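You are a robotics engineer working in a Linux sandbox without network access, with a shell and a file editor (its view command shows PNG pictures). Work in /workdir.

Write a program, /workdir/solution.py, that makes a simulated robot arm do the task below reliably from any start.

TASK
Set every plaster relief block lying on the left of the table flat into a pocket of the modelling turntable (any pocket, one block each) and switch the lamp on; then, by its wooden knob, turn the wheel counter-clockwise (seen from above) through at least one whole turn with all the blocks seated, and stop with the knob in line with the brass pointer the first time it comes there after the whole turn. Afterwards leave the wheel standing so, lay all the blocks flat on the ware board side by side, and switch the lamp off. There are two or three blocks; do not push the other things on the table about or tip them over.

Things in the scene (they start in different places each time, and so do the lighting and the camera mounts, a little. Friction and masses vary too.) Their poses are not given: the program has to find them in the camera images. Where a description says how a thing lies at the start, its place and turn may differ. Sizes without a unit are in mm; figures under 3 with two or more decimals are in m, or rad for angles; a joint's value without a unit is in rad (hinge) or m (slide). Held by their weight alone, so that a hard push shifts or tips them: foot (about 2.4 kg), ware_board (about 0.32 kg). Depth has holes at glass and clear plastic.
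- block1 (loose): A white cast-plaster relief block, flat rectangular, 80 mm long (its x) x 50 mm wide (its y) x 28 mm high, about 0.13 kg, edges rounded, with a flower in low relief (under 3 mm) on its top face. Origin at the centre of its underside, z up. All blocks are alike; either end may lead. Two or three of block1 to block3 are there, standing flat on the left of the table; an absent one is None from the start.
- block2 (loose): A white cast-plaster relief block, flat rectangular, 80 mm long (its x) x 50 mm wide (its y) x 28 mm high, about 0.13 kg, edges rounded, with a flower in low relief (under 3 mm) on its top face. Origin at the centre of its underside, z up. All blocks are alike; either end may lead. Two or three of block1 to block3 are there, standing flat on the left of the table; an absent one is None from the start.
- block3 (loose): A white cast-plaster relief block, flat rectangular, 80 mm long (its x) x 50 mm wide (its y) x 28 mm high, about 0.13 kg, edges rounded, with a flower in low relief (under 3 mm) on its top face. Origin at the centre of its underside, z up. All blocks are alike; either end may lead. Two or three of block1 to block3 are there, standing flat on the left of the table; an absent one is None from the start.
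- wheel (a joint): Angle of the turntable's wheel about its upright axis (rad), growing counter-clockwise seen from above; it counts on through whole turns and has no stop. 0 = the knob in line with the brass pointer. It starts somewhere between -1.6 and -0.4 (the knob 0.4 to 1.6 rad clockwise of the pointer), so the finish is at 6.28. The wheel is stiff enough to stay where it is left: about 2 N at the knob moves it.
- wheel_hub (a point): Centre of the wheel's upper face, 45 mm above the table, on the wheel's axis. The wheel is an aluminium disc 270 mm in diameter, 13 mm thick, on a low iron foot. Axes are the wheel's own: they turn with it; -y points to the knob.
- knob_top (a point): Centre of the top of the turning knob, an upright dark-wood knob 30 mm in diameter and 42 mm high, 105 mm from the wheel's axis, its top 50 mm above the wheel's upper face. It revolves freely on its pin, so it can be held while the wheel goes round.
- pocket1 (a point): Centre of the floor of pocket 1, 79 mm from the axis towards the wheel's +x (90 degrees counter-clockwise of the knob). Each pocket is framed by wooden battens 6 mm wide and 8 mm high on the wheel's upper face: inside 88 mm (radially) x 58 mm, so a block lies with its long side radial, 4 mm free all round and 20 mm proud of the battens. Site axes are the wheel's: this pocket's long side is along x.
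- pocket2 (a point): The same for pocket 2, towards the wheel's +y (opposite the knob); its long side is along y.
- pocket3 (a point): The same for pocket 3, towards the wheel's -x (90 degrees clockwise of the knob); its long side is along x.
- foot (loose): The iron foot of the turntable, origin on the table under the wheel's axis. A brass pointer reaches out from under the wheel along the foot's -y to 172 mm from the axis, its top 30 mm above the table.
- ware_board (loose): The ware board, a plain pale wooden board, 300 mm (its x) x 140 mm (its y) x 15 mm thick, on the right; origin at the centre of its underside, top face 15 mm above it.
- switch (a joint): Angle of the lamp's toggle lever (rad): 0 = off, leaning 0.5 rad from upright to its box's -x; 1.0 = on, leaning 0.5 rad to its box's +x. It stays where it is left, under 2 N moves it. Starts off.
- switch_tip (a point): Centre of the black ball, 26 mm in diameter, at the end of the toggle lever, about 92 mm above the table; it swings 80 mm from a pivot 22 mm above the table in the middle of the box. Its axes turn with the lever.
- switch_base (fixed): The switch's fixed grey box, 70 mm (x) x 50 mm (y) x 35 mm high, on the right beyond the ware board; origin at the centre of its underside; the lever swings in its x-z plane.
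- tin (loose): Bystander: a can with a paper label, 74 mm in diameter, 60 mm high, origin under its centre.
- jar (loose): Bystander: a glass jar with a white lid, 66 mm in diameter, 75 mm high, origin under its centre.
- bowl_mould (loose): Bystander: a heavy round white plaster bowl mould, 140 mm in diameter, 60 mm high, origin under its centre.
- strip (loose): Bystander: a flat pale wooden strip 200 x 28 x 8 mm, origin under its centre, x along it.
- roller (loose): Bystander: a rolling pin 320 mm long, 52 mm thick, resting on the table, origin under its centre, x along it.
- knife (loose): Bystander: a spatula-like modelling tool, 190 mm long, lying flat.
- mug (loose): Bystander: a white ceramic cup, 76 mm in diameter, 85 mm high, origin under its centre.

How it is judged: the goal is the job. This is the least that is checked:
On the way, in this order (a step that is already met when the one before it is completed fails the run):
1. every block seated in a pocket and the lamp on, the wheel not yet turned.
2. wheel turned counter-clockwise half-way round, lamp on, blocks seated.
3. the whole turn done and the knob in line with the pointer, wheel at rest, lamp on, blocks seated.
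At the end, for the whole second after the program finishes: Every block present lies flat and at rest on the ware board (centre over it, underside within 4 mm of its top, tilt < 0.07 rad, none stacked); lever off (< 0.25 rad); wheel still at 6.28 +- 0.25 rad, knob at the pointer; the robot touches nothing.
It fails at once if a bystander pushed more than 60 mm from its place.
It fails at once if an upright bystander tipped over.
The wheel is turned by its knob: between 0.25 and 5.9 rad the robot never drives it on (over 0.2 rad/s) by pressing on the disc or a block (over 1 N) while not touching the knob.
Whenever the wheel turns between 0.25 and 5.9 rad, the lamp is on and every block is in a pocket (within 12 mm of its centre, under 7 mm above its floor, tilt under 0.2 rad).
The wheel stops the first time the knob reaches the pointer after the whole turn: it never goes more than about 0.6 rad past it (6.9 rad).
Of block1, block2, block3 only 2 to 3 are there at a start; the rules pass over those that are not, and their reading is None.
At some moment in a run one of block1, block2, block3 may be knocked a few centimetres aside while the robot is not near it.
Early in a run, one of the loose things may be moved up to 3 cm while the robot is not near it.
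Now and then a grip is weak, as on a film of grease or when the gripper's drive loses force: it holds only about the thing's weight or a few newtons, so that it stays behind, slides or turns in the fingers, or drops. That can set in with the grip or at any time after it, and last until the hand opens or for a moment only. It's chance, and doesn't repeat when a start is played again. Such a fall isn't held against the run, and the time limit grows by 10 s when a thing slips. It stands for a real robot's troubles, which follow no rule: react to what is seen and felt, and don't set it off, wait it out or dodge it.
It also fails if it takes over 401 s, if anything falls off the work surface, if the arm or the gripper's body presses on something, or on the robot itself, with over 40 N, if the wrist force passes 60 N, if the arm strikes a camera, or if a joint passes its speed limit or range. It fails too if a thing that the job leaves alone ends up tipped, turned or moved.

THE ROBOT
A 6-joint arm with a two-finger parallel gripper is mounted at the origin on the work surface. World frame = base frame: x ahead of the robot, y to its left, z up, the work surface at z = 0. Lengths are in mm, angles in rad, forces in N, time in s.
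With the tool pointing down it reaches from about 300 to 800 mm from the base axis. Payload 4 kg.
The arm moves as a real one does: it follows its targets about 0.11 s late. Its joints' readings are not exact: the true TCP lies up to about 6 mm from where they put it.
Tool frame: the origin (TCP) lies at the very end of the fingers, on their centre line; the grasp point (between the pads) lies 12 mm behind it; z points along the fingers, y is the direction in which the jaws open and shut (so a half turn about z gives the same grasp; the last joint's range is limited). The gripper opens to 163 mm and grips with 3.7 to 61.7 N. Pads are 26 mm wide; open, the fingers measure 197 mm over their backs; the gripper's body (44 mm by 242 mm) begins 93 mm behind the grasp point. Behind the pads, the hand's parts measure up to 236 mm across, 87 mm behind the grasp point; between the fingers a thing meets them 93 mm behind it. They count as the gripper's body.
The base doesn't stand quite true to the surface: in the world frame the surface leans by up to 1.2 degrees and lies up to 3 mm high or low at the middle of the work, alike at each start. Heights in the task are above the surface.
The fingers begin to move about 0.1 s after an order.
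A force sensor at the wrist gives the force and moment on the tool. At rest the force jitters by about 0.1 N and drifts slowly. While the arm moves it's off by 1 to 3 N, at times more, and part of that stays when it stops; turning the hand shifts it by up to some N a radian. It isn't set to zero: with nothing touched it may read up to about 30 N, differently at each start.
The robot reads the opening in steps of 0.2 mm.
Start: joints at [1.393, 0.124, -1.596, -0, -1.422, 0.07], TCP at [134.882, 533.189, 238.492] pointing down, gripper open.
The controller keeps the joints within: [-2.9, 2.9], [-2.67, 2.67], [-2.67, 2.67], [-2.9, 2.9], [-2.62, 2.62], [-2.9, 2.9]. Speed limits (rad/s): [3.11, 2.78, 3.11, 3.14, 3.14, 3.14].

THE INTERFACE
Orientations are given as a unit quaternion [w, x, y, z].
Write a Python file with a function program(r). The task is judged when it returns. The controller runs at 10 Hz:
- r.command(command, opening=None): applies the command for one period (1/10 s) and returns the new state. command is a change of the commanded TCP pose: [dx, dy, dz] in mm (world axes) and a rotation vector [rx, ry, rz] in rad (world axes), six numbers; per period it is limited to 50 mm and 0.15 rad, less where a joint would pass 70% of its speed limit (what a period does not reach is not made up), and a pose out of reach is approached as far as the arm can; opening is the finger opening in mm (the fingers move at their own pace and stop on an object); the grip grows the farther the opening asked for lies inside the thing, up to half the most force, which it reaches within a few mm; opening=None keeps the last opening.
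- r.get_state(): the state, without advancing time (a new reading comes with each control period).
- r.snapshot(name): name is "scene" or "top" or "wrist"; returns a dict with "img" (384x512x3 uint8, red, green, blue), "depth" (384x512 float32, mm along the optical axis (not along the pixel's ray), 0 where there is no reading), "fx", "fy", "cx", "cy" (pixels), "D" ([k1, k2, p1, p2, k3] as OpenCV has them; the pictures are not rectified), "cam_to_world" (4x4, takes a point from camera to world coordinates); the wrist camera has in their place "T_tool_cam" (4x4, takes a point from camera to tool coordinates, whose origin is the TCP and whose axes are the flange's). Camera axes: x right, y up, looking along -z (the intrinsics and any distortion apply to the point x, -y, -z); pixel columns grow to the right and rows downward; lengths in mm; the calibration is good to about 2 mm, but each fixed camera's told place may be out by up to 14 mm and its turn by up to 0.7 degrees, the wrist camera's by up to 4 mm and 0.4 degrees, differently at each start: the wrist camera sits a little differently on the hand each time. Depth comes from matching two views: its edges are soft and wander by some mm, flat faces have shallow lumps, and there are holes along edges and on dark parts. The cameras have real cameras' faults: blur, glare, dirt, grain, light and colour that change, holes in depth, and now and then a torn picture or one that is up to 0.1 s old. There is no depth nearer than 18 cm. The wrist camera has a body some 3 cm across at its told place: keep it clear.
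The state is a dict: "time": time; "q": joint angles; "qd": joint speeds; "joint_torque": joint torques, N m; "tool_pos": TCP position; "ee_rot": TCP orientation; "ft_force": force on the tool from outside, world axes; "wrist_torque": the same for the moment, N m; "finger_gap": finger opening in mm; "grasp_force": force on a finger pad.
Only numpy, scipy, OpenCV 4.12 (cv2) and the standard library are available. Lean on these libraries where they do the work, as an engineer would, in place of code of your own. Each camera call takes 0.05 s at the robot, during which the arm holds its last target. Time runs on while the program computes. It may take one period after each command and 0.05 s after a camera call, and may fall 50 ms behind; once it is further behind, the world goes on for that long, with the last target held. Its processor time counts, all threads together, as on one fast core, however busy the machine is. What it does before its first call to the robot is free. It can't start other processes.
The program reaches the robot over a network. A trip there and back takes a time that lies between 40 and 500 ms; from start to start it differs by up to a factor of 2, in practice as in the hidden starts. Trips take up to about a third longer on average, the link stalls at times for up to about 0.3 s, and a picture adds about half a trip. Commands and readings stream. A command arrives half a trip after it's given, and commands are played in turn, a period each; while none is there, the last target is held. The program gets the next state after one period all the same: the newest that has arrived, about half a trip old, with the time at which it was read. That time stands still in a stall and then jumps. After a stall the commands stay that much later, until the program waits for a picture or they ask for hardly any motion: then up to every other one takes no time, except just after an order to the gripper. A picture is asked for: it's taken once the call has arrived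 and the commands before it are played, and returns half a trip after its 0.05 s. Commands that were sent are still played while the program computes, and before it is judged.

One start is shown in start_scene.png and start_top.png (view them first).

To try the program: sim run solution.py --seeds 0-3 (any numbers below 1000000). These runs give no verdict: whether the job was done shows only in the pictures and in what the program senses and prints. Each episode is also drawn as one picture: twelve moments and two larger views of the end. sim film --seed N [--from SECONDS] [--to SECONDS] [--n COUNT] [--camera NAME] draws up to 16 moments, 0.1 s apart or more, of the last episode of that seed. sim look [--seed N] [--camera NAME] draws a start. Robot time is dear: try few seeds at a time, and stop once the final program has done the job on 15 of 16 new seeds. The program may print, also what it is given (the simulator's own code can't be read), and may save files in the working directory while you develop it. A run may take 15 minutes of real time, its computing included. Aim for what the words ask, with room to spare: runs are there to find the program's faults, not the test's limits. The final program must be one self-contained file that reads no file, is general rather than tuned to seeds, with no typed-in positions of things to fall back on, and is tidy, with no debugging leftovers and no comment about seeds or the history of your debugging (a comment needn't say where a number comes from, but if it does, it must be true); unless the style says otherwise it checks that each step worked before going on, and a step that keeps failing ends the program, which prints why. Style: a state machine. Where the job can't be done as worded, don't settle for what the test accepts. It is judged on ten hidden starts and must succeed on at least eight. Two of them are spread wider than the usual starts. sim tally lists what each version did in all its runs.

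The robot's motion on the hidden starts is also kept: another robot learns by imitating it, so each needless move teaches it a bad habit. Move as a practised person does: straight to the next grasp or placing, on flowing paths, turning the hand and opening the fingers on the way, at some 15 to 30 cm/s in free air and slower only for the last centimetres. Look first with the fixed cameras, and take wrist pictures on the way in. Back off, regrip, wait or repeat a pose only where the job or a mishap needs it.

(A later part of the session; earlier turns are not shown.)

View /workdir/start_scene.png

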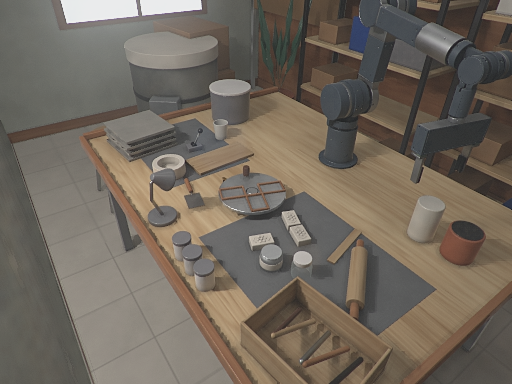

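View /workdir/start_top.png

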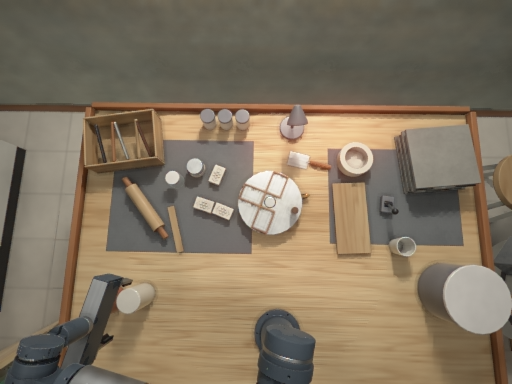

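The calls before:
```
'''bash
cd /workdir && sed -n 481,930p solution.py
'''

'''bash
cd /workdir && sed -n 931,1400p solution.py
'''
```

```text
    spots = grid((0, 0), (BLOCK_LENGTH / 2 - inset, BLOCK_WIDTH / 2 - inset), 3)
    error = np.nan_to_num(np.abs(top.height(view.points)) > tolerance).astype(np.float32)
    return view.sampler(error, top)((centre + local(spots, np.zeros(2), -yaw))[None]).mean() < 0.15


def find_lever(view, table, near):
    """The switch in a wrist picture: its pivot, the bearing the lever leans to, and the ball."""
    boxes = find_rectangles(view, table.raised(BOX_HEIGHT), BOX_SIZE, grid(near, 45, 5), 5, 4, 16)
    if not boxes:
        return None
    box = boxes[0]
    points = view.cloud(1)
    points = points[distance(points, box.centre) < 60].astype(float)
    height, offsets = table.height(points), local(points, box.centre, box.yaw)
    lever = (height > 55) & (np.abs(offsets[:, 1]) < 18)
    if lever.sum() < 20:
        return None
    lean = box.yaw + (np.pi if np.median(offsets[lever, 0]) < 0 else 0)
    pivot = table.raised(PIVOT_HEIGHT).lift(box.centre)
    ball = pivot + LEVER_LENGTH * np.array([*np.sin(LEVER_LEAN) * unit(lean), np.cos(LEVER_LEAN)])
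    skin = points[lever & (height > 86)]
    if len(skin) > 80:
        ball = np.median(skin, axis=0) - [0, 0, 0.7 * BALL_RADIUS]
        for _ in range(12):
            radii = np.linalg.norm(skin - ball, axis=1)
            errors = np.clip(radii - BALL_RADIUS, -1.5, 1.5)
            ball = ball + np.linalg.lstsq((skin - ball) / radii[:, None], errors, rcond=None)[0]
    return pivot, lean, ball


def finger_room(obstacles, pose, opening):
    """How far the open fingers stay from the obstacle points that reach up to their tips."""
    offsets = (obstacles - pose[:3]) @ hand_rotation(pose).as_matrix()
    offsets = offsets[offsets[:, 2] < 3]
    across = np.abs(offsets[:, 1]) - (opening + FINGER_THICKNESS) / 2
    gaps = outside(np.column_stack([offsets[:, 0], across]), (PAD_HALF_WIDTH, FINGER_THICKNESS / 2))
    return float(np.sort(gaps)[5]) if len(gaps) > 5 else np.inf


def body_room(obstacles, pose):
    """How far the gripper's body stays from the obstacle points."""
    offsets = (obstacles - pose[:3]) @ hand_rotation(pose).as_matrix()
    return float(outside(offsets + [0, 0, BODY_HEIGHT + BODY_HALF_SIZE[2]], BODY_HALF_SIZE).min())


# ---------------------------------------------------------------- the arm

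def rounded(corners, radius=40.0):
    """A dense path through the corner poses, with the corners cut by parabolas."""
    corners = [c for i, c in enumerate(corners) if i == 0 or np.abs(c - corners[i - 1]).max() > 1e-6]
    path = [corners[0]]
    blend = np.linspace(0, 1, 13)[:, None]
    for before, corner, after in zip(corners, corners[1:], corners[2:]):
        entry, leave = (corner + (other - corner) * min(0.5, radius / max(np.linalg.norm((other - corner)[:3]), 1))
                        for other in (before, after))
        path += list((1 - blend) ** 2 * entry + 2 * blend * (1 - blend) * corner + blend ** 2 * leave)
    return np.array(path + [corners[-1]])


def timed(path, speed=CRUISE_SPEED, gentle_start=False, gentle_end=False):
    """One pose per period along the path, from rest to rest, slower in bends and at gentle ends."""
    scaled = path * [1, 1, 1, MM_PER_RAD, MM_PER_RAD, MM_PER_RAD]
    knots = np.r_[0, np.cumsum(np.linalg.norm(np.diff(scaled, axis=0), axis=1))]
    if knots[-1] < 0.1:
        return path[-1:]
    along, spacing = np.linspace(0, knots[-1], int(knots[-1]) + 3, retstep=True)

    def at(lengths, values):
        return np.column_stack([np.interp(lengths, knots, column) for column in values.T])

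    bend = np.linalg.norm(at(along + 6, scaled) - 2 * at(along, scaled) + at(along - 6, scaled), axis=1) / 36
    bend[(along < 6) | (along > along[-1] - 6)] = 0
    limit = np.minimum(speed, np.sqrt(1.5 * ACCELERATION / np.maximum(bend, 1e-6)))
    if gentle_start:
        limit = np.minimum(limit, 1.5 * CONTACT_SPEED + 6 * np.maximum(along - 6, 0))
    if gentle_end:
        limit = np.minimum(limit, CONTACT_SPEED + 5 * np.maximum(along[-1] - along - 10, 0))
    limit[[0, -1]] = 0
    gain = 2 * ACCELERATION * along
    squared = np.minimum(np.minimum.accumulate(limit ** 2 - gain) + gain,
                         np.minimum.accumulate((limit ** 2 + gain)[::-1])[::-1] - gain)
    speeds = np.sqrt(np.maximum(squared, 0))
    times = np.r_[0, np.cumsum(2 * spacing / (speeds[1:] + speeds[:-1]))]
    lengths = np.interp(np.linspace(0, times[-1], int(np.ceil(times[-1] / PERIOD)) + 1), times, along)
    return at(np.convolve(np.r_[lengths, lengths[-1], lengths[-1]], [0.25, 0.5, 0.25], "valid"), path)


class Arm:
    """Keeps the commanded pose and streams poses to the robot."""

    def __init__(self, robot):
        self.robot = robot
        self.state = robot.get_state()
        self.pose = self.measured_pose(0.0)
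        self.opening = self.state["finger_gap"]
        self.free_force = self.state["ft_force"]    # what the wrist reads with nothing touched
        self.held_width = None
        self.empty_readings = 0
        self.last_held_at = self.pose[:3]
        self.contact_z = None                       # where something first bore on the hand since the last picture

    def measured_pose(self, near_yaw):
        rotation = measured_rotation(self.state)
        tilt = Plane((0, 0, 0), -rotation.as_matrix()[:, 2]).tilt
        yaw = bearing((Rotation.from_rotvec([*tilt, 0]).inv() * rotation).as_matrix()[:, 0])
        return np.array([*self.state["tool_pos"], near_yaw + wrap(yaw - near_yaw), *tilt])

    def step(self, pose):
        turn = (hand_rotation(pose) * hand_rotation(self.pose).inv()).as_rotvec()
        self.state = self.robot.command([*(pose - self.pose)[:3], *turn], self.opening)
        self.pose = np.array(pose)
        if self.contact_z is None and self.state["ft_force"][2] - self.free_force[2] > 6:
            self.contact_z = self.state["tool_pos"][2]
        if self.state["grasp_force"] >= 0.5:
            self.last_held_at = self.state["tool_pos"]
        shortfall = (self.held_width or 0) - self.state["finger_gap"]
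        if self.state["grasp_force"] < 0.5 and shortfall > 0.2:
            self.empty_readings += 2 if shortfall > 3 else 1
        else:
            self.empty_readings = 0

    def hold(self, periods):
        for _ in range(periods):
            self.step(self.pose)

    def lost_grip(self):
        """True once the fingers have closed on nothing."""
        return self.held_width is not None and self.empty_readings >= 2

    def grip(self, width, squeeze):
        self.opening, self.held_width, self.last_held_at = width - squeeze, width, self.pose[:3]
        self.hold(4)

    def release(self, opening):
        """Opens the fingers; True if they held the thing to the end."""
        self.opening, held = opening, not self.lost_grip()
        for _ in range(3):
            self.hold(1)
            held = held and not self.lost_grip()
        self.held_width = None
        return held

    def follow(self, poses, opening=None, force_limit=BUMP_FORCE):
        """Plays the poses; stops and returns False on a bump or if what is held is lost.
        A new opening is taken once the hand has left the spot."""
        start, usual_forces = self.pose, np.array([self.free_force, self.state["ft_force"]])
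        for count, pose in enumerate(poses):
            if opening is not None and (distance(pose, start) > 15 or count >= 0.6 * (len(poses) - 1)):
                self.opening = opening
            stride = pose - self.pose
            self.step(pose)
            if np.linalg.norm(self.state["ft_force"] - usual_forces, axis=1).min() > force_limit:
                back = self.measured_pose(self.pose[3]) - self.pose
                self.follow_blindly(timed(np.array([self.pose, self.pose + back])))
                return False
            if self.lost_grip():
                self.follow_blindly(poses[count + 1:count + 2] - stride / 2)
                return False
        return True

    def follow_blindly(self, poses):
        for pose in poses:
            self.step(pose)

    def picture(self):
        """A wrist snapshot with the arm at rest."""
        self.hold(2)
        for _ in range(3):
            shot = self.robot.snapshot("wrist")
            self.state = self.robot.get_state()
            if np.abs(self.state["qd"][:3]).max() < 0.02:
                break
        self.free_force, self.contact_z = self.state["ft_force"], None
        measured = self.measured_pose(self.pose[3])
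        if np.linalg.norm((measured - self.pose)[:3]) > 6 or np.abs(measured - self.pose)[3:].max() > 0.04:
            self.pose = measured
        return shot

    def easiest_yaw(self, position, yaw):
        """Of the two equal grasps, the one with less turning that keeps the last joint in range."""
        neutral = bearing(position) + 0.08
        span = 2.7 if distance(position, self.pose) < 90 else 2.2   # from afar, leave room for corrections
        options = neutral + wrap(yaw - neutral, np.pi) + np.pi * np.arange(-1, 2)
        return min(options[np.abs(options - neutral) < span],
                   key=lambda y: abs(y - self.pose[3]) + 0.3 * abs(y - neutral))


# ---------------------------------------------------------------- the job

class State(Enum):
    SURVEY = auto()
    CHOOSE = auto()
    PICK = auto()
    SEAT = auto()
    SWITCH = auto()
    CRANK = auto()
    LAY = auto()
    CONFIRM = auto()
    PUT_BACK = auto()
    INSPECT = auto()
    SEARCH = auto()
    SEARCH_FROM_TOP = auto()
    SET_ASIDE = auto()
    ROLL = auto()
    DONE = auto()


@dataclass
class Grasp:
    block: Block
    width: float
    turn: float             # the hand's yaw less the block's: 0 across it, a right angle along it
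    shift: float            # of the hand from the block's centre, along the pads
    opening: float
    pose: np.ndarray

    def hang(self):
        """How far the block reaches below the fingertips."""
        return self.block.size[2] - GRIP_DEPTH

    def pose_over(self, support, centre, yaw):
        """The hand, at that yaw, with the block all but resting on the support at centre."""
        return support.pose(centre + self.shift * unit(yaw), self.hang() + 0.5, yaw)


class Job:
    """Each state is a method that acts, checks the result and returns the next state."""

    def __init__(self, robot):
        self.robot = robot
        self.arm = Arm(robot)
        self.failures = Counter()
        self.mount = None               # the wrist camera on the hand
        self.table = Plane((0, 0, 0))   # as the wrist camera saw it last
        self.soundings = []             # the table under the hand, at each wrist picture
        self.top_shift = np.zeros(2)    # takes the top camera's x, y to the arm's
        self.top_aligned = False
        self.first_heights = None       # the first top picture without the blocks and the wheel
        self.scenery = None             # x, y and height of the standing things
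        self.wheel = self.board = self.box = None
        self.blocks = []
        self.grasp = None
        self.hand_down = False          # at a thing, so that it has to leave straight up
        self.stand_off = 0
        self.missing = None             # a block that has to be looked for
        self.searched = []
        self.tumbled = None             # a block that has to be turned flower up
        self.rolling_spot, self.rolls = None, 0
        self.finish = None              # the knob's bearing at the end of the turn
        self.on_bearing = None          # where the lever leans when the lamp is on
        self.lamp_on = self.turned = self.knob_astray = False

    def run(self):
        state = State.SURVEY
        while state is not State.DONE:
            state = getattr(self, state.name.lower())()

    def report(self, message):
        print(f"{self.arm.state['time']:6.1f} s  {message}")

    def failed(self, reason, next_state=State.CHOOSE):
        self.report(reason)
        self.failures[reason] += 1
        if self.failures[reason] >= MAX_FAILURES:
            raise Stuck(f"{reason} ({MAX_FAILURES} times)")
        return next_state

    def unseen(self, thing, next_state=State.CHOOSE):
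        """The next look is from farther off."""
        self.stand_off = min(self.stand_off + 30, MAX_STAND_OFF)
        return self.failed(f"{thing} cannot be made out", next_state)

    # ------------------------------------------------------------ the job's states

    def survey(self):
        """Calibrates the wrist camera and finds everything with the top camera."""
        if self.mount is None:
            self.mount = calibrated_mount(self.robot.snapshot("wrist"), self.arm.state["finger_gap"])
        if self.mount is None:
            return self.failed("the fingertips are not seen in the wrist picture", State.SURVEY)
        view, table = self.look_from_top()
        self.wheel = find_wheel_roughly(view, table, work_area(10))
        if self.wheel is None:
            return self.failed("the wheel is not found", State.SURVEY)
        spots = work_area(14)
        self.board = find_board(view, table, spots[spots[:, 1] < self.wheel.centre[1]])
        if self.board is None:
            return self.failed("the ware board is not found", State.SURVEY)
        spots = work_area(7)
        self.box = find_switch_roughly(view, table, spots[spots[:, 1] < self.board.centre[1] - BOARD_SIZE[1] / 2])
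        if self.box is None:
            return self.failed("the switch is not found", State.SURVEY)
        self.blocks = self.blocks_on_the_left(view, table)
        if len(self.blocks) < 2:
            return self.failed("fewer than two blocks are found", State.SURVEY)
        self.map_scenery(view, table)
        self.report(f"found {len(self.blocks)} blocks, the wheel, the board and the switch")
        return State.CHOOSE

    def choose(self):
        """Picks the next thing to do from what has been done."""
        if self.missing:
            return State.SEARCH
        if self.knob_astray:
            return State.CRANK
        if any(block.place is None for block in self.blocks):
            return State.PICK
        if not self.turned:
            return State.CRANK if self.lamp_on else State.SWITCH
        return State.SWITCH if self.lamp_on else State.CONFIRM

    def pick(self):
        """Takes a block that is not where it belongs: one gone astray first, otherwise the nearest."""
        loose = [block for block in self.blocks if block.place is None]
        block = min(loose, key=lambda b: (not b.astray, distance(b.centre, self.arm.pose)))
        yaw = self.arm.easiest_yaw(block.centre, block.yaw + np.pi / 2 * self.is_ready_to_roll(block))
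        if not self.travel_to_look(np.r_[block.centre, yaw, 0, 0], 70, BLOCK_OPENING):
            return self.failed("the hand bumped on its way to a block")
        view = self.look_from_wrist()
        if self.turned and len(loose) == len(self.blocks) and not block.astray:
            wheel = find_wheel(view, self.table, self.wheel, doubt=0.2)
            if wheel is not None:
                self.wheel = wheel
                self.renew_finish(view, wheel)
            if not self.check_knob(wheel, 0.1):
                return self.failed("the knob is not at the pointer")
        seen = self.loose_blocks_seen(view, block.centre, 65)
        if not seen:
            self.missing = block
            return self.failed("a block is not where it was")
        if not block.astray:
            block = min(loose, key=lambda b: distance(b.centre, seen[0].centre))
        if not self.top_aligned:
            self.align_top(np.clip((seen[0].centre - block.centre)[:2], -20, 20))
        block.update(seen[0])
        self.tumbled = None if block.size is FLAT and not block.astray or is_flower_up(view, block) else block
        if self.tumbled and self.is_ready_to_roll(block):
            return State.ROLL
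        if block.astray and not self.tumbled and self.accept_as_placed(block):
            return State.CHOOSE
        grasp = self.best_grasp(view, block)
        self.arm.opening = grasp.opening
        if not self.descend(grasp.pose):
            return self.failed("the fingers bumped on their way down to a block")
        self.arm.grip(grasp.width, FIRM)
        self.grasp = grasp
        if self.tumbled:
            return self.failed("a block is not flower up", State.SET_ASIDE)
        return State.LAY if self.turned else State.SEAT

    def seat(self):
        """Carries the held block to the handiest free pocket and sets it in."""
        def pose_in(index):
            centre, yaw = self.wheel.pocket(index)
            return self.grasp.pose_over(self.wheel.face, centre, self.arm.easiest_yaw(centre, yaw + self.grasp.turn))

        def effort(index):
            pose = pose_in(index)
            return (distance(pose, self.arm.pose) + 100 * abs(pose[3] - self.arm.pose[3])
                    + 20 * max(40 - body_room(obstacles, pose), 0) + 1000 * self.is_covered(index))

        self.wheel.face, obstacles = self.table.raised(WHEEL_HEIGHT), self.obstacles()
        index = min(self.free_places(), key=effort)
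        if not self.travel_to_look(pose_in(index), 60):
            return self.carrying_failed(State.SEAT)
        view = self.look_from_wrist()
        wheel = find_wheel(view, self.table, self.wheel, doubt=self.stand_off / MAX_STAND_OFF)
        if wheel is None:
            return self.unseen("the pocket", State.SEAT)
        self.wheel = wheel
        return self.set_down(view, wheel.face, pose_in(index), index)

    def switch(self):
        """Checks the work from the top while the arm is out of the way, then throws the lever by its ball."""
        if not self.travel_to_switch():
            return self.failed("the hand bumped on its way to the switch")
        view = self.look_from_wrist()
        lever = find_lever(view, self.table, self.box.centre)
        if lever is None:
            return self.unseen("the switch")
        pivot, lean, ball = lever
        if self.on_bearing is None:
            self.on_bearing = self.box.yaw = lean + np.pi
            self.align_top(pivot[:2] - self.box.centre)
        if not self.review_from_top():
            return self.failed("the top camera shows something out of place")

        bearing_on = self.on_bearing + wrap(lean - self.on_bearing, np.pi)
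        towards = self.table.axes @ unit(bearing_on)
        start = np.arctan2((ball - pivot) @ towards, (ball - pivot) @ self.table.normal)
        angles = np.linspace(start, (LEVER_LEAN - 0.03) * (-1 if self.lamp_on else 1), 20)
        arc = LEVER_LENGTH * (np.outer(np.sin(angles), towards) + np.outer(np.cos(angles), self.table.normal))
        tips = ball + arc - arc[0] - [0, 0, 9]
        yaw = self.arm.easiest_yaw(ball, bearing_on + np.pi / 2)
        swing = np.array([[*tip, yaw, *self.table.tilt] for tip in tips])
        if abs(angles[-1] - start) > 0.07:
            if not self.descend(swing[0]):
                return self.failed("the fingers bumped on their way down to the lever")
            self.arm.grip(2 * BALL_RADIUS, LIGHT)
            swung = self.arm.follow(timed(swing, LEVER_SPEED), force_limit=30)
            if not (self.arm.release(BALL_OPENING) and swung):
                return self.failed("the lever did not go over")
        self.lamp_on = not self.lamp_on
        self.report(f"the lamp is {'on' if self.lamp_on else 'off'}")
        return State.CHOOSE

    def crank(self):
        """Checks the seating, takes the knob and leads it round to the pointer."""
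        if not self.travel_over_wheel(KNOB_OPENING):
            return self.failed("the hand bumped on its way to the knob")
        view = self.look_from_wrist()
        wheel = find_wheel(view, self.table, self.wheel, doubt=float(self.finish is not None or self.stand_off > 0))
        if wheel is None:
            return self.unseen("the wheel")
        self.wheel = wheel
        if self.finish is None:
            pointer = find_pointer(view, self.table, wheel, wheel.knob + np.arange(0.1, 2.0, 0.02))
            if pointer is None:
                return self.unseen("the pointer")
            self.finish = pointer + 2 * np.pi
        else:
            self.renew_finish(view, wheel)
        if not self.turned and not self.check_placed(view, wheel.face):
            return self.failed("a block is not seated")
        wheel.face = Plane(wheel.face.lift(wheel.knob_centre()), self.table_normal())
        if not self.descend(wheel.face.pose(wheel.knob_centre(), KNOB_HEIGHT - WHEEL_HEIGHT - 15, 0.0)):
            return self.failed("the fingers bumped on their way down to the knob")
        self.arm.grip(KNOB_DIAMETER, LIGHT)
        arrived = self.lead_knob()
        held = self.arm.release(KNOB_OPENING)
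        for block in self.blocks:
            if not self.turned:
                self.note_position(block, *wheel.pocket(block.place))
        if not (arrived and held):
            return self.failed("the knob did not come round")
        for block in self.blocks:
            if not self.turned:
                block.place = None
        self.turned, self.knob_astray = True, False
        self.report("the knob stands at the pointer")
        return State.CHOOSE

    def lay(self):
        """Carries the held block to the farthest free slot on the board and lays it down."""
        index = max(self.free_places(),
                    key=lambda i: distance(self.slot(i)[0], self.wheel.centre) - 1000 * self.is_covered(i))
        centre, yaw = self.slot(index)
        yaw = self.arm.easiest_yaw(centre, yaw + self.grasp.turn)
        if not self.travel_to_look(self.grasp.pose_over(self.table.raised(BOARD_HEIGHT), centre, yaw), 60):
            return self.carrying_failed(State.LAY)
```

```text
        view = self.look_from_wrist()
        points, expected = view.cloud(3), self.table.raised(BOARD_HEIGHT)
        surface = expected.fitted(points[distance(points, centre) < 120], 6)
        if surface is expected or surface.slope > 0.05:
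            return self.unseen("the board", State.LAY)
        return self.set_down(view, surface, self.grasp.pose_over(surface, centre, yaw), index)

    def confirm(self):
        """Lifts the hand clear and sees that the lever is off and everything else still in place."""
        if not self.travel_to_switch():
            return self.failed("the hand bumped on its way up")
        lever = find_lever(self.look_from_wrist(), self.table, self.box.centre)
        if lever is None:
            return self.unseen("the switch")
        pivot, _, ball = lever
        if (ball - pivot)[:2] @ unit(self.on_bearing) > -LEVER_LENGTH * np.sin(LEVER_LEAN - 0.15):
            self.lamp_on = True
            return self.failed("the lever is not off")
        if not self.review_from_top():
            return self.failed("the top camera shows something out of place")
        self.report("the job is done")
        return State.DONE

    # ------------------------------------------------------------ the states for mishaps

    def put_back(self):
        """Returns the held block to where it came from, to free the hand."""
        if not self.travel_to_look(self.grasp.pose, 50):
            return self.carrying_failed(State.PUT_BACK)
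        self.lower_block(self.grasp.pose)
        self.arm.release(self.grasp.opening)
        self.grasp.block.astray, self.grasp = False, None
        return State.INSPECT

    def inspect(self):
        """Looks over the wheel or the board for the block that is in the way."""
        if self.turned:
            yaw = self.arm.easiest_yaw(self.board.centre, self.board.yaw + np.pi / 2)
            self.travel_to_look(self.table.pose(self.board.centre, 0, yaw), 170, BLOCK_OPENING)
        else:
            self.travel_over_wheel(BLOCK_OPENING)
        view = self.look_from_wrist()
        if not self.turned:
            self.wheel = find_wheel(view, self.table, self.wheel, doubt=0.4) or self.wheel
        self.check_placed(view, self.table.raised(BOARD_HEIGHT if self.turned else WHEEL_HEIGHT))
        return State.CHOOSE

    def search(self):
        """Looks for the missing block from higher up, round where it should be."""
        block = self.missing
        self.travel_to_look(self.table.pose(block.centre, 0, self.arm.pose[3]), 170, BLOCK_OPENING)
        if self.relocate(self.look_from_wrist(), block, 180):
            self.missing, self.searched = None, []
            return State.CHOOSE
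        return self.failed("the missing block is not under the hand", State.SEARCH_FROM_TOP)

    def search_from_top(self):
        """Gets the arm out of the top camera's way and finds what stands where nothing stood at first."""
        self.travel_to_switch()
        self.arm.hold(2)
        view, table = self.look_from_top()
        height = np.nan_to_num(table.height(view.points))
        expected = np.where(distance(view.points, self.wheel.centre) < WHEEL_RADIUS + 10,
                            WHEEL_HEIGHT, self.first_heights)
        arm = cv2.dilate((height > 140).astype(np.uint8), np.ones((9, 9), np.uint8)) > 0
        count, labels = cv2.connectedComponents(((height > expected + 19) & ~arm).astype(np.uint8))
        known = self.searched + [self.wheel.knob_centre(), self.box.centre]
        known += [block.centre[:2] for block in self.blocks if block is not self.missing]
        spots = [np.median(view.points[labels == label], axis=0)[:2]
                 for label in np.flatnonzero(np.bincount(labels.ravel(), minlength=count) > 45) if label > 0]
        spots = [spot for spot in spots if distance(np.array(known), spot).min() > 25 and 250 < distance(spot, (0, 0)) < 820]
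        if not spots:
            return self.failed("the missing block is not seen from the top", State.SEARCH)
        spot = min(spots, key=lambda s: distance(s, self.missing.centre))
        self.searched.append(spot)
        self.note_position(self.missing, spot, self.missing.yaw)
        return State.SEARCH

    def set_aside(self):
        """Stands the held, tumbled block on a bare spot, its long side pointing at the robot."""
        if self.rolling_spot is None:
            spots, obstacles = work_area(30), self.obstacles()[::3]
            spots = spots[np.abs(distance(spots, (0, 0)) - 450) < 120]
            wanted = np.where(self.table.height(obstacles) > 50, 220.0, 90.0)
            room = np.minimum((distance(spots[:, None], obstacles) / wanted).min(axis=1), 1)
            self.rolling_spot = spots[np.argmax(room - distance(spots, self.arm.pose) / 3000)]
        spot, block = self.rolling_spot, self.grasp.block
        yaw = self.arm.easiest_yaw(spot, bearing(spot) + self.grasp.turn)
        if not self.travel_to_look(self.grasp.pose_over(self.table, spot, yaw), 50):
            return self.carrying_failed(State.SET_ASIDE)
        self.look_from_wrist()
        self.lower_block(self.grasp.pose_over(self.table, spot, yaw))
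        self.arm.release(self.grasp.opening)
        block.centre, block.yaw = self.table.raised(block.size[2]).lift(spot), bearing(spot)
        block.astray, self.grasp = True, None
        return State.CHOOSE

    def roll(self):
        """Takes the tumbled block by its ends with the hand leaning one way and sets it down leaning the
        other way: a quarter turn, always in the same sense. The next pick sees whether that was enough."""
        block = self.tumbled
        length, width, height = block.size
        axis = unit(bearing(block.centre) + wrap(block.yaw - bearing(block.centre), np.pi))
        yaw = self.arm.easiest_yaw(block.centre, block.yaw + np.pi / 2)

        def leaning(angle, middle_height):
            return np.r_[self.table.raised(middle_height).lift(block.centre), yaw, self.table.tilt + angle * axis]

        self.arm.opening = length + 16
        if not self.descend(leaning(-np.pi / 4, height / 2 + 1), speed=ROLL_SPEED):
            return self.failed("the fingers bumped on their way to a tumbled block")
        self.arm.grip(length, 0.9 * LIGHT)
        path = rounded([self.arm.pose, leaning(-np.pi / 4, 65), leaning(np.pi / 4, 65), leaning(np.pi / 4, width / 2 + 2)])
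        rolled = self.arm.follow(timed(path, ROLL_SPEED, gentle_start=True, gentle_end=True))
        self.arm.release(length + 16)
        block.centre = self.table.raised(width).lift(block.centre)
        self.rolls += 1
        if not rolled or self.rolls > 4:
            return self.failed("a block does not roll flower up")
        self.report("rolled a block over")
        return State.CHOOSE

    def is_ready_to_roll(self, block):
        return (self.rolling_spot is not None and distance(block.centre, self.rolling_spot) < 30
                and abs(wrap(block.yaw - bearing(block.centre), np.pi)) < 0.3)

    # ------------------------------------------------------------ handling

    def best_grasp(self, view, block):
        """Across the middle if the hand has room there, otherwise the next best."""
        points = view.cloud(2)
        points = points[distance(points, block.centre) < 100].astype(float)
        offsets = (points - block.centre) @ hand_rotation(block.top.pose(block.centre, 0, block.yaw)).as_matrix()
        neighbours = points[outside(offsets[:, :2], np.divide(block.size[:2], 2)) > 4]
        surroundings = np.vstack([self.obstacles(), self.table.lift(grid(block.centre, 200, 20))])
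        options = []
        for turn, shift, spare, cost in ((0, 0, 16, 0), (0, 0, 10, 1), (0, 10, 10, 2), (0, -10, 10, 2),
                                         (np.pi / 2, 0, 12, 3), (0, 20, 8, 4), (0, -20, 8, 4)):
            width = block.size[0 if turn else 1]
            yaw = self.arm.easiest_yaw(block.centre, block.yaw + turn)
            pose = block.top.pose(block.centre[:2] + shift * unit(yaw), -GRIP_DEPTH, yaw)
            lack = max(4 - finger_room(neighbours, pose, width + spare), 0) + max(8 - body_room(surroundings, pose), 0)
            options.append((cost + 3 * lack, Grasp(block, width, turn, shift, width + spare, pose)))
            if options[-1][0] == 0:
                break
        return min(options, key=lambda option: option[0])[1]

    def lower_block(self, pose):
        """Lowers the held block in a light grip until it is down or meets something."""
        self.arm.opening = self.grasp.width - 0.7 * LIGHT
        self.descend(pose, force_limit=14)

    def set_down(self, view, support, pose, index):
        """Puts the held block in its place if the picture shows that to be free."""
        block, (centre, yaw) = self.grasp.block, self.place(index)
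        if self.arm.lost_grip():
            return self.carrying_failed(State.CHOOSE)
        if not self.check_placed(view, support):
            self.report("a block has left its place")
        points, smooth = view.faces()
        points = points[smooth & (support.height(points) > 15) & (points[..., 2] < self.arm.pose[2] - 25)]
        under = outside(local(points, centre, yaw), (BLOCK_LENGTH / 2, BLOCK_WIDTH / 2)) < 2
        if under.sum() > 20 or finger_room(points, pose, self.grasp.opening) < -1 or self.is_covered(index):
            return self.failed("the place for a block is not free", State.PUT_BACK)
        self.lower_block(pose)
        if self.arm.lost_grip():
            return self.carrying_failed(State.CHOOSE)
        arrived = self.arm.pose[2] < pose[2] + 3
        held = self.arm.release(self.grasp.opening)
        arrived = arrived and (self.arm.contact_z is None or self.arm.contact_z < pose[2] + 3)
        self.grasp = None
        block.centre, block.yaw = support.raised(BLOCK_HEIGHT).lift(centre), yaw
        block.astray = not (arrived and held)
        if block.astray:
            return self.failed("a block did not go down cleanly")
        block.place, self.rolling_spot, self.rolls = index, None, 0
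        self.report(f"a block lies {'on the board' if self.turned else f'in pocket {index}'}")
        return State.CHOOSE

    def carrying_failed(self, retry):
        if not self.arm.lost_grip():
            return self.failed("the hand bumped while carrying a block", retry)
        block, position = self.grasp.block, self.arm.last_held_at
        self.arm.opening, self.arm.held_width, self.grasp = self.grasp.opening, None, None
        block.astray = True
        if distance(position, block.centre) > 30:
            self.note_position(block, position[:2], self.arm.pose[3])
            self.missing = block
        return self.failed("a block slipped out of the fingers")

    def lead_knob(self):
        """Moves the held knob along its circle, giving way to radial force. The pads creep down the
        knob all the way round, because even a slight pull upwards would let the foot slide."""
        arm, wheel = self.arm, self.wheel
        radius, height = KNOB_RADIUS, wheel.face.height(arm.pose[:3])
        lowest, strain = height - 16, 0.0
        arc = np.zeros((2, 6))
        arc[:, 0] = KNOB_RADIUS * np.array([wheel.knob, self.finish])
        for angle in timed(arc, CRANK_SPEED, gentle_start=True, gentle_end=True)[:, 0] / KNOB_RADIUS:
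            arm.step(wheel.face.pose(wheel.centre + radius * unit(angle), height, arm.pose[3]))
            wheel.knob = angle + wrap(bearing(arm.last_held_at[:2] - wheel.centre) - angle)
            force = arm.state["ft_force"] - arm.free_force
            strain += 0.4 * (np.linalg.norm(force[:2]) - strain)
            if arm.lost_grip() or strain > 16 or np.linalg.norm(force) > 35:
                return False
            if arm.state["finger_gap"] > KNOB_DIAMETER + 0.3 and arm.state["grasp_force"] == 0:
                continue    # this reading is from before the fingers shut
            push = force[:2] @ unit(wheel.knob)
            give = 0.015 * (push - np.clip(push, -1.5, 1.5))
            wheel.centre = wheel.centre + give * unit(wheel.knob)
            radius += give / 2
            height = max(height - 0.015 * np.clip(13 - force[2], 3, 25), lowest)
            arm.opening = np.clip(arm.opening + 0.003 * (arm.state["grasp_force"] - KNOB_GRIP_FORCE),
                                  KNOB_DIAMETER - 0.9, KNOB_DIAMETER - 0.3)
        wheel.knob = self.finish
        return True

    # ------------------------------------------------------------ looking and bookkeeping

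    def look_from_top(self):
        """A top picture and the table's plane in it."""
        shot = self.robot.snapshot("top")
        cam_to_world = np.array(shot["cam_to_world"])
        cam_to_world[:2, 3] += self.top_shift
        view = View(shot, cam_to_world, coarse=True)
        points = view.cloud(3)
        return view, Plane((0, 0, 0)).fitted(points[distance(points, (0, 0)) < 850], 35, noise=2.5)

    def look_from_wrist(self):
        shot = self.arm.picture()
        hand = np.eye(4)
        hand[:3, :3], hand[:3, 3] = measured_rotation(self.arm.state).as_matrix(), self.arm.state["tool_pos"]
        view = View(shot, hand @ self.mount, coarse=False)
        table = self.table.fitted(view.cloud(4), 10 if self.top_aligned else 22)
        if table.slope < 0.05:
            self.table = table
            self.soundings.append(table.lift(self.arm.state["tool_pos"]))
        return view

    def table_normal(self):
        """The table's lean as the arm's own positions give it, which is truer than one picture's."""
        offsets = np.array(self.soundings) - np.mean(self.soundings, axis=0)
        return plane_through(np.vstack([offsets, 20 * self.table.axes.T, -20 * self.table.axes.T])).normal

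    def blocks_on_the_left(self, view, table):
        spots = work_area(7)
        spots = spots[(spots[:, 1] > self.wheel.centre[1] - 60) & (distance(spots, self.wheel.centre) > WHEEL_RADIUS)]
        top = self.table.raised(BLOCK_HEIGHT)
        return [Block(top.lift(face.centre), face.yaw, top) for face in find_blocks_roughly(view, table, spots)[:3]]

    def map_scenery(self, view, table):
        """Keeps what stands on the table apart from the blocks, the wheel and the robot."""
        height = np.nan_to_num(table.height(view.points))
        for centre, radius in [(self.wheel.centre, WHEEL_RADIUS + 10)] + [(b.centre, 52) for b in self.blocks]:
            height[(distance(view.points, centre) < radius) & ((height < 40) | (radius > WHEEL_RADIUS))] = 0
        kernel = np.ones((3, 3), np.uint8)
        self.first_heights = cv2.dilate(height, kernel)
        solid = cv2.morphologyEx(height, cv2.MORPH_OPEN, kernel)
        scenery = np.dstack([view.points[..., :2], solid])[(solid > 4.5) & (height < 230)][::2].astype(float)
        self.scenery = scenery[(np.abs(distance(scenery, (0, 0)) - 600) < 400) & (distance(scenery, self.arm.pose) > 130)]

    def align_top(self, correction):
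        """Moves all that only the top camera has seen by the error found in it."""
        self.top_shift = self.top_shift + correction
        self.scenery[:, :2] += correction
        for thing in [self.board, self.box] + ([] if self.top_aligned else [self.wheel, *self.blocks]):
            thing.centre[:2] += correction
        self.top_aligned = True

    def review_from_top(self):
        """True if the blocks are in their places and, after the turn, the knob stands at the pointer."""
        view, table = self.look_from_top()
        if self.turned:
            knob_right = self.check_knob(find_wheel_roughly(view, table, grid(self.wheel.centre, 50, 10)), 0.15)
            return self.check_placed(view, table.raised(BOARD_HEIGHT)) and knob_right
        self.board = find_board(view, table, grid(self.board.centre, 56, 14)) or self.board
        left_over = self.blocks_on_the_left(view, table)
        if left_over and self.check_placed(view, table.raised(WHEEL_HEIGHT)):
            self.blocks += left_over[:3 - len(self.blocks)]
        return all(block.place is not None for block in self.blocks)

    def renew_finish(self, view, wheel):
        """Takes the pointer's bearing afresh if it is in the picture."""
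        pointer = find_pointer(view, self.table, wheel, self.finish + np.arange(-0.4, 0.4, 0.02))
        if pointer is not None:
            self.finish = pointer

    def check_knob(self, wheel, tolerance):
        """False if the wheel as just seen stands off the pointer."""
        if wheel is not None and abs(wrap(wheel.knob - self.finish)) > tolerance:
            self.wheel.knob, self.knob_astray = self.finish + wrap(wheel.knob - self.finish), True
        return not self.knob_astray

    def check_placed(self, view, support):
        """Takes back the place of each block that is seen not to lie flat in it; True if there is none."""
        astray = [block for block in self.blocks
                  if block.place is not None and not lies_flat(view, support, *self.place(block.place))]
        for block in astray:
            self.note_position(block, *self.place(block.place))
            block.place, block.astray = None, True
            block.located = not view.coarse and self.relocate(view, block, 100)
        return not astray

    def accept_as_placed(self, block):
        """Gives a block its place if it is seen to lie well in a free one."""
        support, slack = (BOARD_HEIGHT, 9) if self.turned else (WHEEL_HEIGHT, 5)
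        if block.top.slope > 0.06 or abs(self.table.height(block.centre) - support - BLOCK_HEIGHT) > 2:
            return False
        for index in self.free_places():
            centre, yaw = self.place(index)
            if np.abs(local(block.centre, centre, yaw)).max() < slack and abs(wrap(block.yaw - yaw, np.pi)) < 0.15:
                block.place, block.astray = index, False
                self.report("the block lies well after all")
                return True
        return False

    def relocate(self, view, block, reach):
        """Takes the nearest unaccounted-for block in a wrist picture for this one."""
        held = self.grasp.block if self.grasp else None
        others = [b for b in self.blocks if b not in (block, held) and b.place is None]
        for seen in self.loose_blocks_seen(view, block.centre, reach):
            if all(np.linalg.norm(seen.centre - other.centre) > 20 for other in others):
                block.update(seen)
                return True
        return False

    def loose_blocks_seen(self, view, near, reach):
        """The blocks in a wrist picture, without the placed ones and without scenery that looks like one."""
        def is_placed(seen):
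            return any(block.place is not None and distance(self.place(block.place)[0], seen.centre) < 20
                       and abs(block.centre[2] - seen.centre[2]) < 12 for block in self.blocks)

        def is_scenery(seen):
            heights = self.scenery[distance(self.scenery, seen.centre) < 10, 2]
            return ((heights > max(self.table.height(seen.centre) - 10, 35)).sum() > 3
                    or distance(seen.centre, self.box.centre) < 40)

        return [seen for seen in find_blocks(view, self.table, near, reach) if not (is_placed(seen) or is_scenery(seen))]

    def note_position(self, block, centre, yaw):
        support = WHEEL_HEIGHT if distance(centre, self.wheel.centre) < WHEEL_RADIUS else 0
        block.centre, block.yaw = self.table.raised(support + BLOCK_HEIGHT).lift(centre), yaw

    def slot(self, index):
        """Centre and long-side bearing of a block's place on the board."""
        along = (index - (len(self.blocks) - 1) / 2) * BOARD_PITCH
        return self.board.centre + along * unit(self.board.yaw), self.board.yaw + np.pi / 2

    def place(self, index):
        return self.slot(index) if self.turned else self.wheel.pocket(index)

    def free_places(self):
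        return set(range(len(self.blocks)) if self.turned else (1, 2, 3)) - {block.place for block in self.blocks}

    def is_covered(self, index):
        """True if a stray block lies on that place, or may do so."""
        centre, yaw = self.place(index)
        for block in self.blocks:
            if block.astray and block is not self.grasp.block:
                outline = block.centre[:2] + local(rectangle_outline(BLOCK_LENGTH, BLOCK_WIDTH, 10), np.zeros(2), -block.yaw)
                gap = outside(local(outline, centre, yaw), (BLOCK_LENGTH / 2, BLOCK_WIDTH / 2)).min()
                if gap < (3 if block.located else 60):
                    return True
        return False

    # ------------------------------------------------------------ moving

    def obstacles(self):
        """Points on the tops of everything but the held block."""
        held = self.grasp.block if self.grasp else None
        things = [(self.wheel.centre, WHEEL_RADIUS, WHEEL_HEIGHT + BATTEN_HEIGHT),
                  (self.wheel.knob_centre(), KNOB_DIAMETER / 2, KNOB_HEIGHT),
                  (self.box.centre, 50, PIVOT_HEIGHT + LEVER_LENGTH + BALL_RADIUS)]
        things += [(block.centre, 30, self.table.height(block.centre)) for block in self.blocks if block is not held]
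        points = [self.table.lift(self.scenery) + np.outer(self.scenery[:, 2], (0, 0, 1))]
        for centre, radius, height in things:
            spots = grid(centre, radius, 15)
            points.append(self.table.raised(height).lift(spots[distance(spots, centre) <= radius]))
        return np.vstack(points)

    def safe_heights(self, line):
        """For each pose, the lowest z at which the hand and what it holds clear the things below."""
        obstacles = self.obstacles()
        gaps = distance(line[:, None], obstacles)
        bare = self.table.raised(BLOCK_HEIGHT).lift(line)[:, 2:]
        under_fingers = np.where(gaps < 70, np.maximum(obstacles[:, 2], bare), bare).max(axis=1)
        under_body = np.where(gaps < 140, obstacles[:, 2], bare).max(axis=1)
        return np.maximum(under_fingers + (self.grasp.hang() if self.grasp else 0), under_body - BODY_HEIGHT) + CLEARANCE

    def travel(self, goal, opening=None):
        """One flowing move to the goal: up out of the spot, then as low as the things under it allow."""
        start = self.arm.pose
        goal[:2] *= min(REACH / distance(goal, (0, 0)), 1)
        shares = np.linspace(0, 1, 17)
        line = start + shares[:, None] * (goal - start)
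        floor = self.safe_heights(line)
        floor[0] = max(min(floor[0], floor[1:].max()), start[2] + 35 * self.hand_down)
        self.hand_down = False
        floor[-1] = max(floor[-1], goal[2])
        line[:, 2] = floor
        rising = floor[0] > start[2] + 15
        corners, index = [start, line[0]] if rising else [start], 0
        while index < len(line) - 1:    # the upper hull of the floor
            slopes = (floor[index + 1:] - floor[index]) / (shares[index + 1:] - shares[index])
            index = len(line) - 1 - int(np.argmax(slopes[::-1] > slopes.max() - 4))
            corners.append(line[index])
        speed = ROLL_SPEED if np.linalg.norm(start[4:]) > 0.3 else CRUISE_SPEED
        return self.arm.follow(timed(rounded(corners), speed, gentle_start=rising), opening)

    def travel_to_look(self, target, height, opening=None):
        """Goes to look at the target pose. The wrist camera sees best just ahead of the fingers,
        so the hand stays a little behind it, less so where that would mean going past."""
        ahead = unit(target[3])
        back = 35.0 if distance(target, self.arm.pose) < 60 else 25 + 10 * ahead @ unit(bearing(target - self.arm.pose))
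        return self.travel(np.r_[target[:2] - back * ahead, target[2] + height + self.stand_off,
                                 target[3], self.table.tilt], opening)

    def travel_to_switch(self):
        yaw = self.arm.easiest_yaw(self.box.centre, self.box.yaw + np.pi / 2)
        ball = self.box.centre + (1 if self.lamp_on else -1) * LEVER_LENGTH * np.sin(LEVER_LEAN) * unit(self.box.yaw)
        return self.travel_to_look(self.table.pose(ball, PIVOT_HEIGHT + LEVER_LENGTH, yaw), 45, BALL_OPENING)

    def travel_over_wheel(self, opening):
        """The hand's long body lies across the robot's front here, which keeps it from the lamp."""
        spot = (self.wheel.centre[0] - 30, (self.wheel.centre[1] + self.wheel.knob_centre()[1]) / 2)
        return self.travel_to_look(self.table.pose(spot, 0, 0.0), 190, opening)

    def descend(self, target, speed=CRUISE_SPEED, force_limit=BUMP_FORCE):
        """From the looking pose over onto the target's axis and down it, gently at the end."""
        if distance(target, (0, 0)) > REACH:
            raise Stuck("the next thing to handle is out of reach")
        start, self.hand_down, self.stand_off = self.arm.pose, True, 0
        level = max(start[2] - 25, min(start[2], self.safe_heights(np.linspace(start, target, 4)).max() - 20))
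        over = np.array(target)
        over[:3] -= hand_rotation(target).as_matrix()[:, 2] * max(level - target[2], 30)
        return self.arm.follow(timed(rounded([start, over, target], 25), speed, gentle_end=True), force_limit=force_limit)


def program(r):
    try:
        Job(r).run()
    except Stuck as reason:
        print(f"Giving up: {reason}")
```

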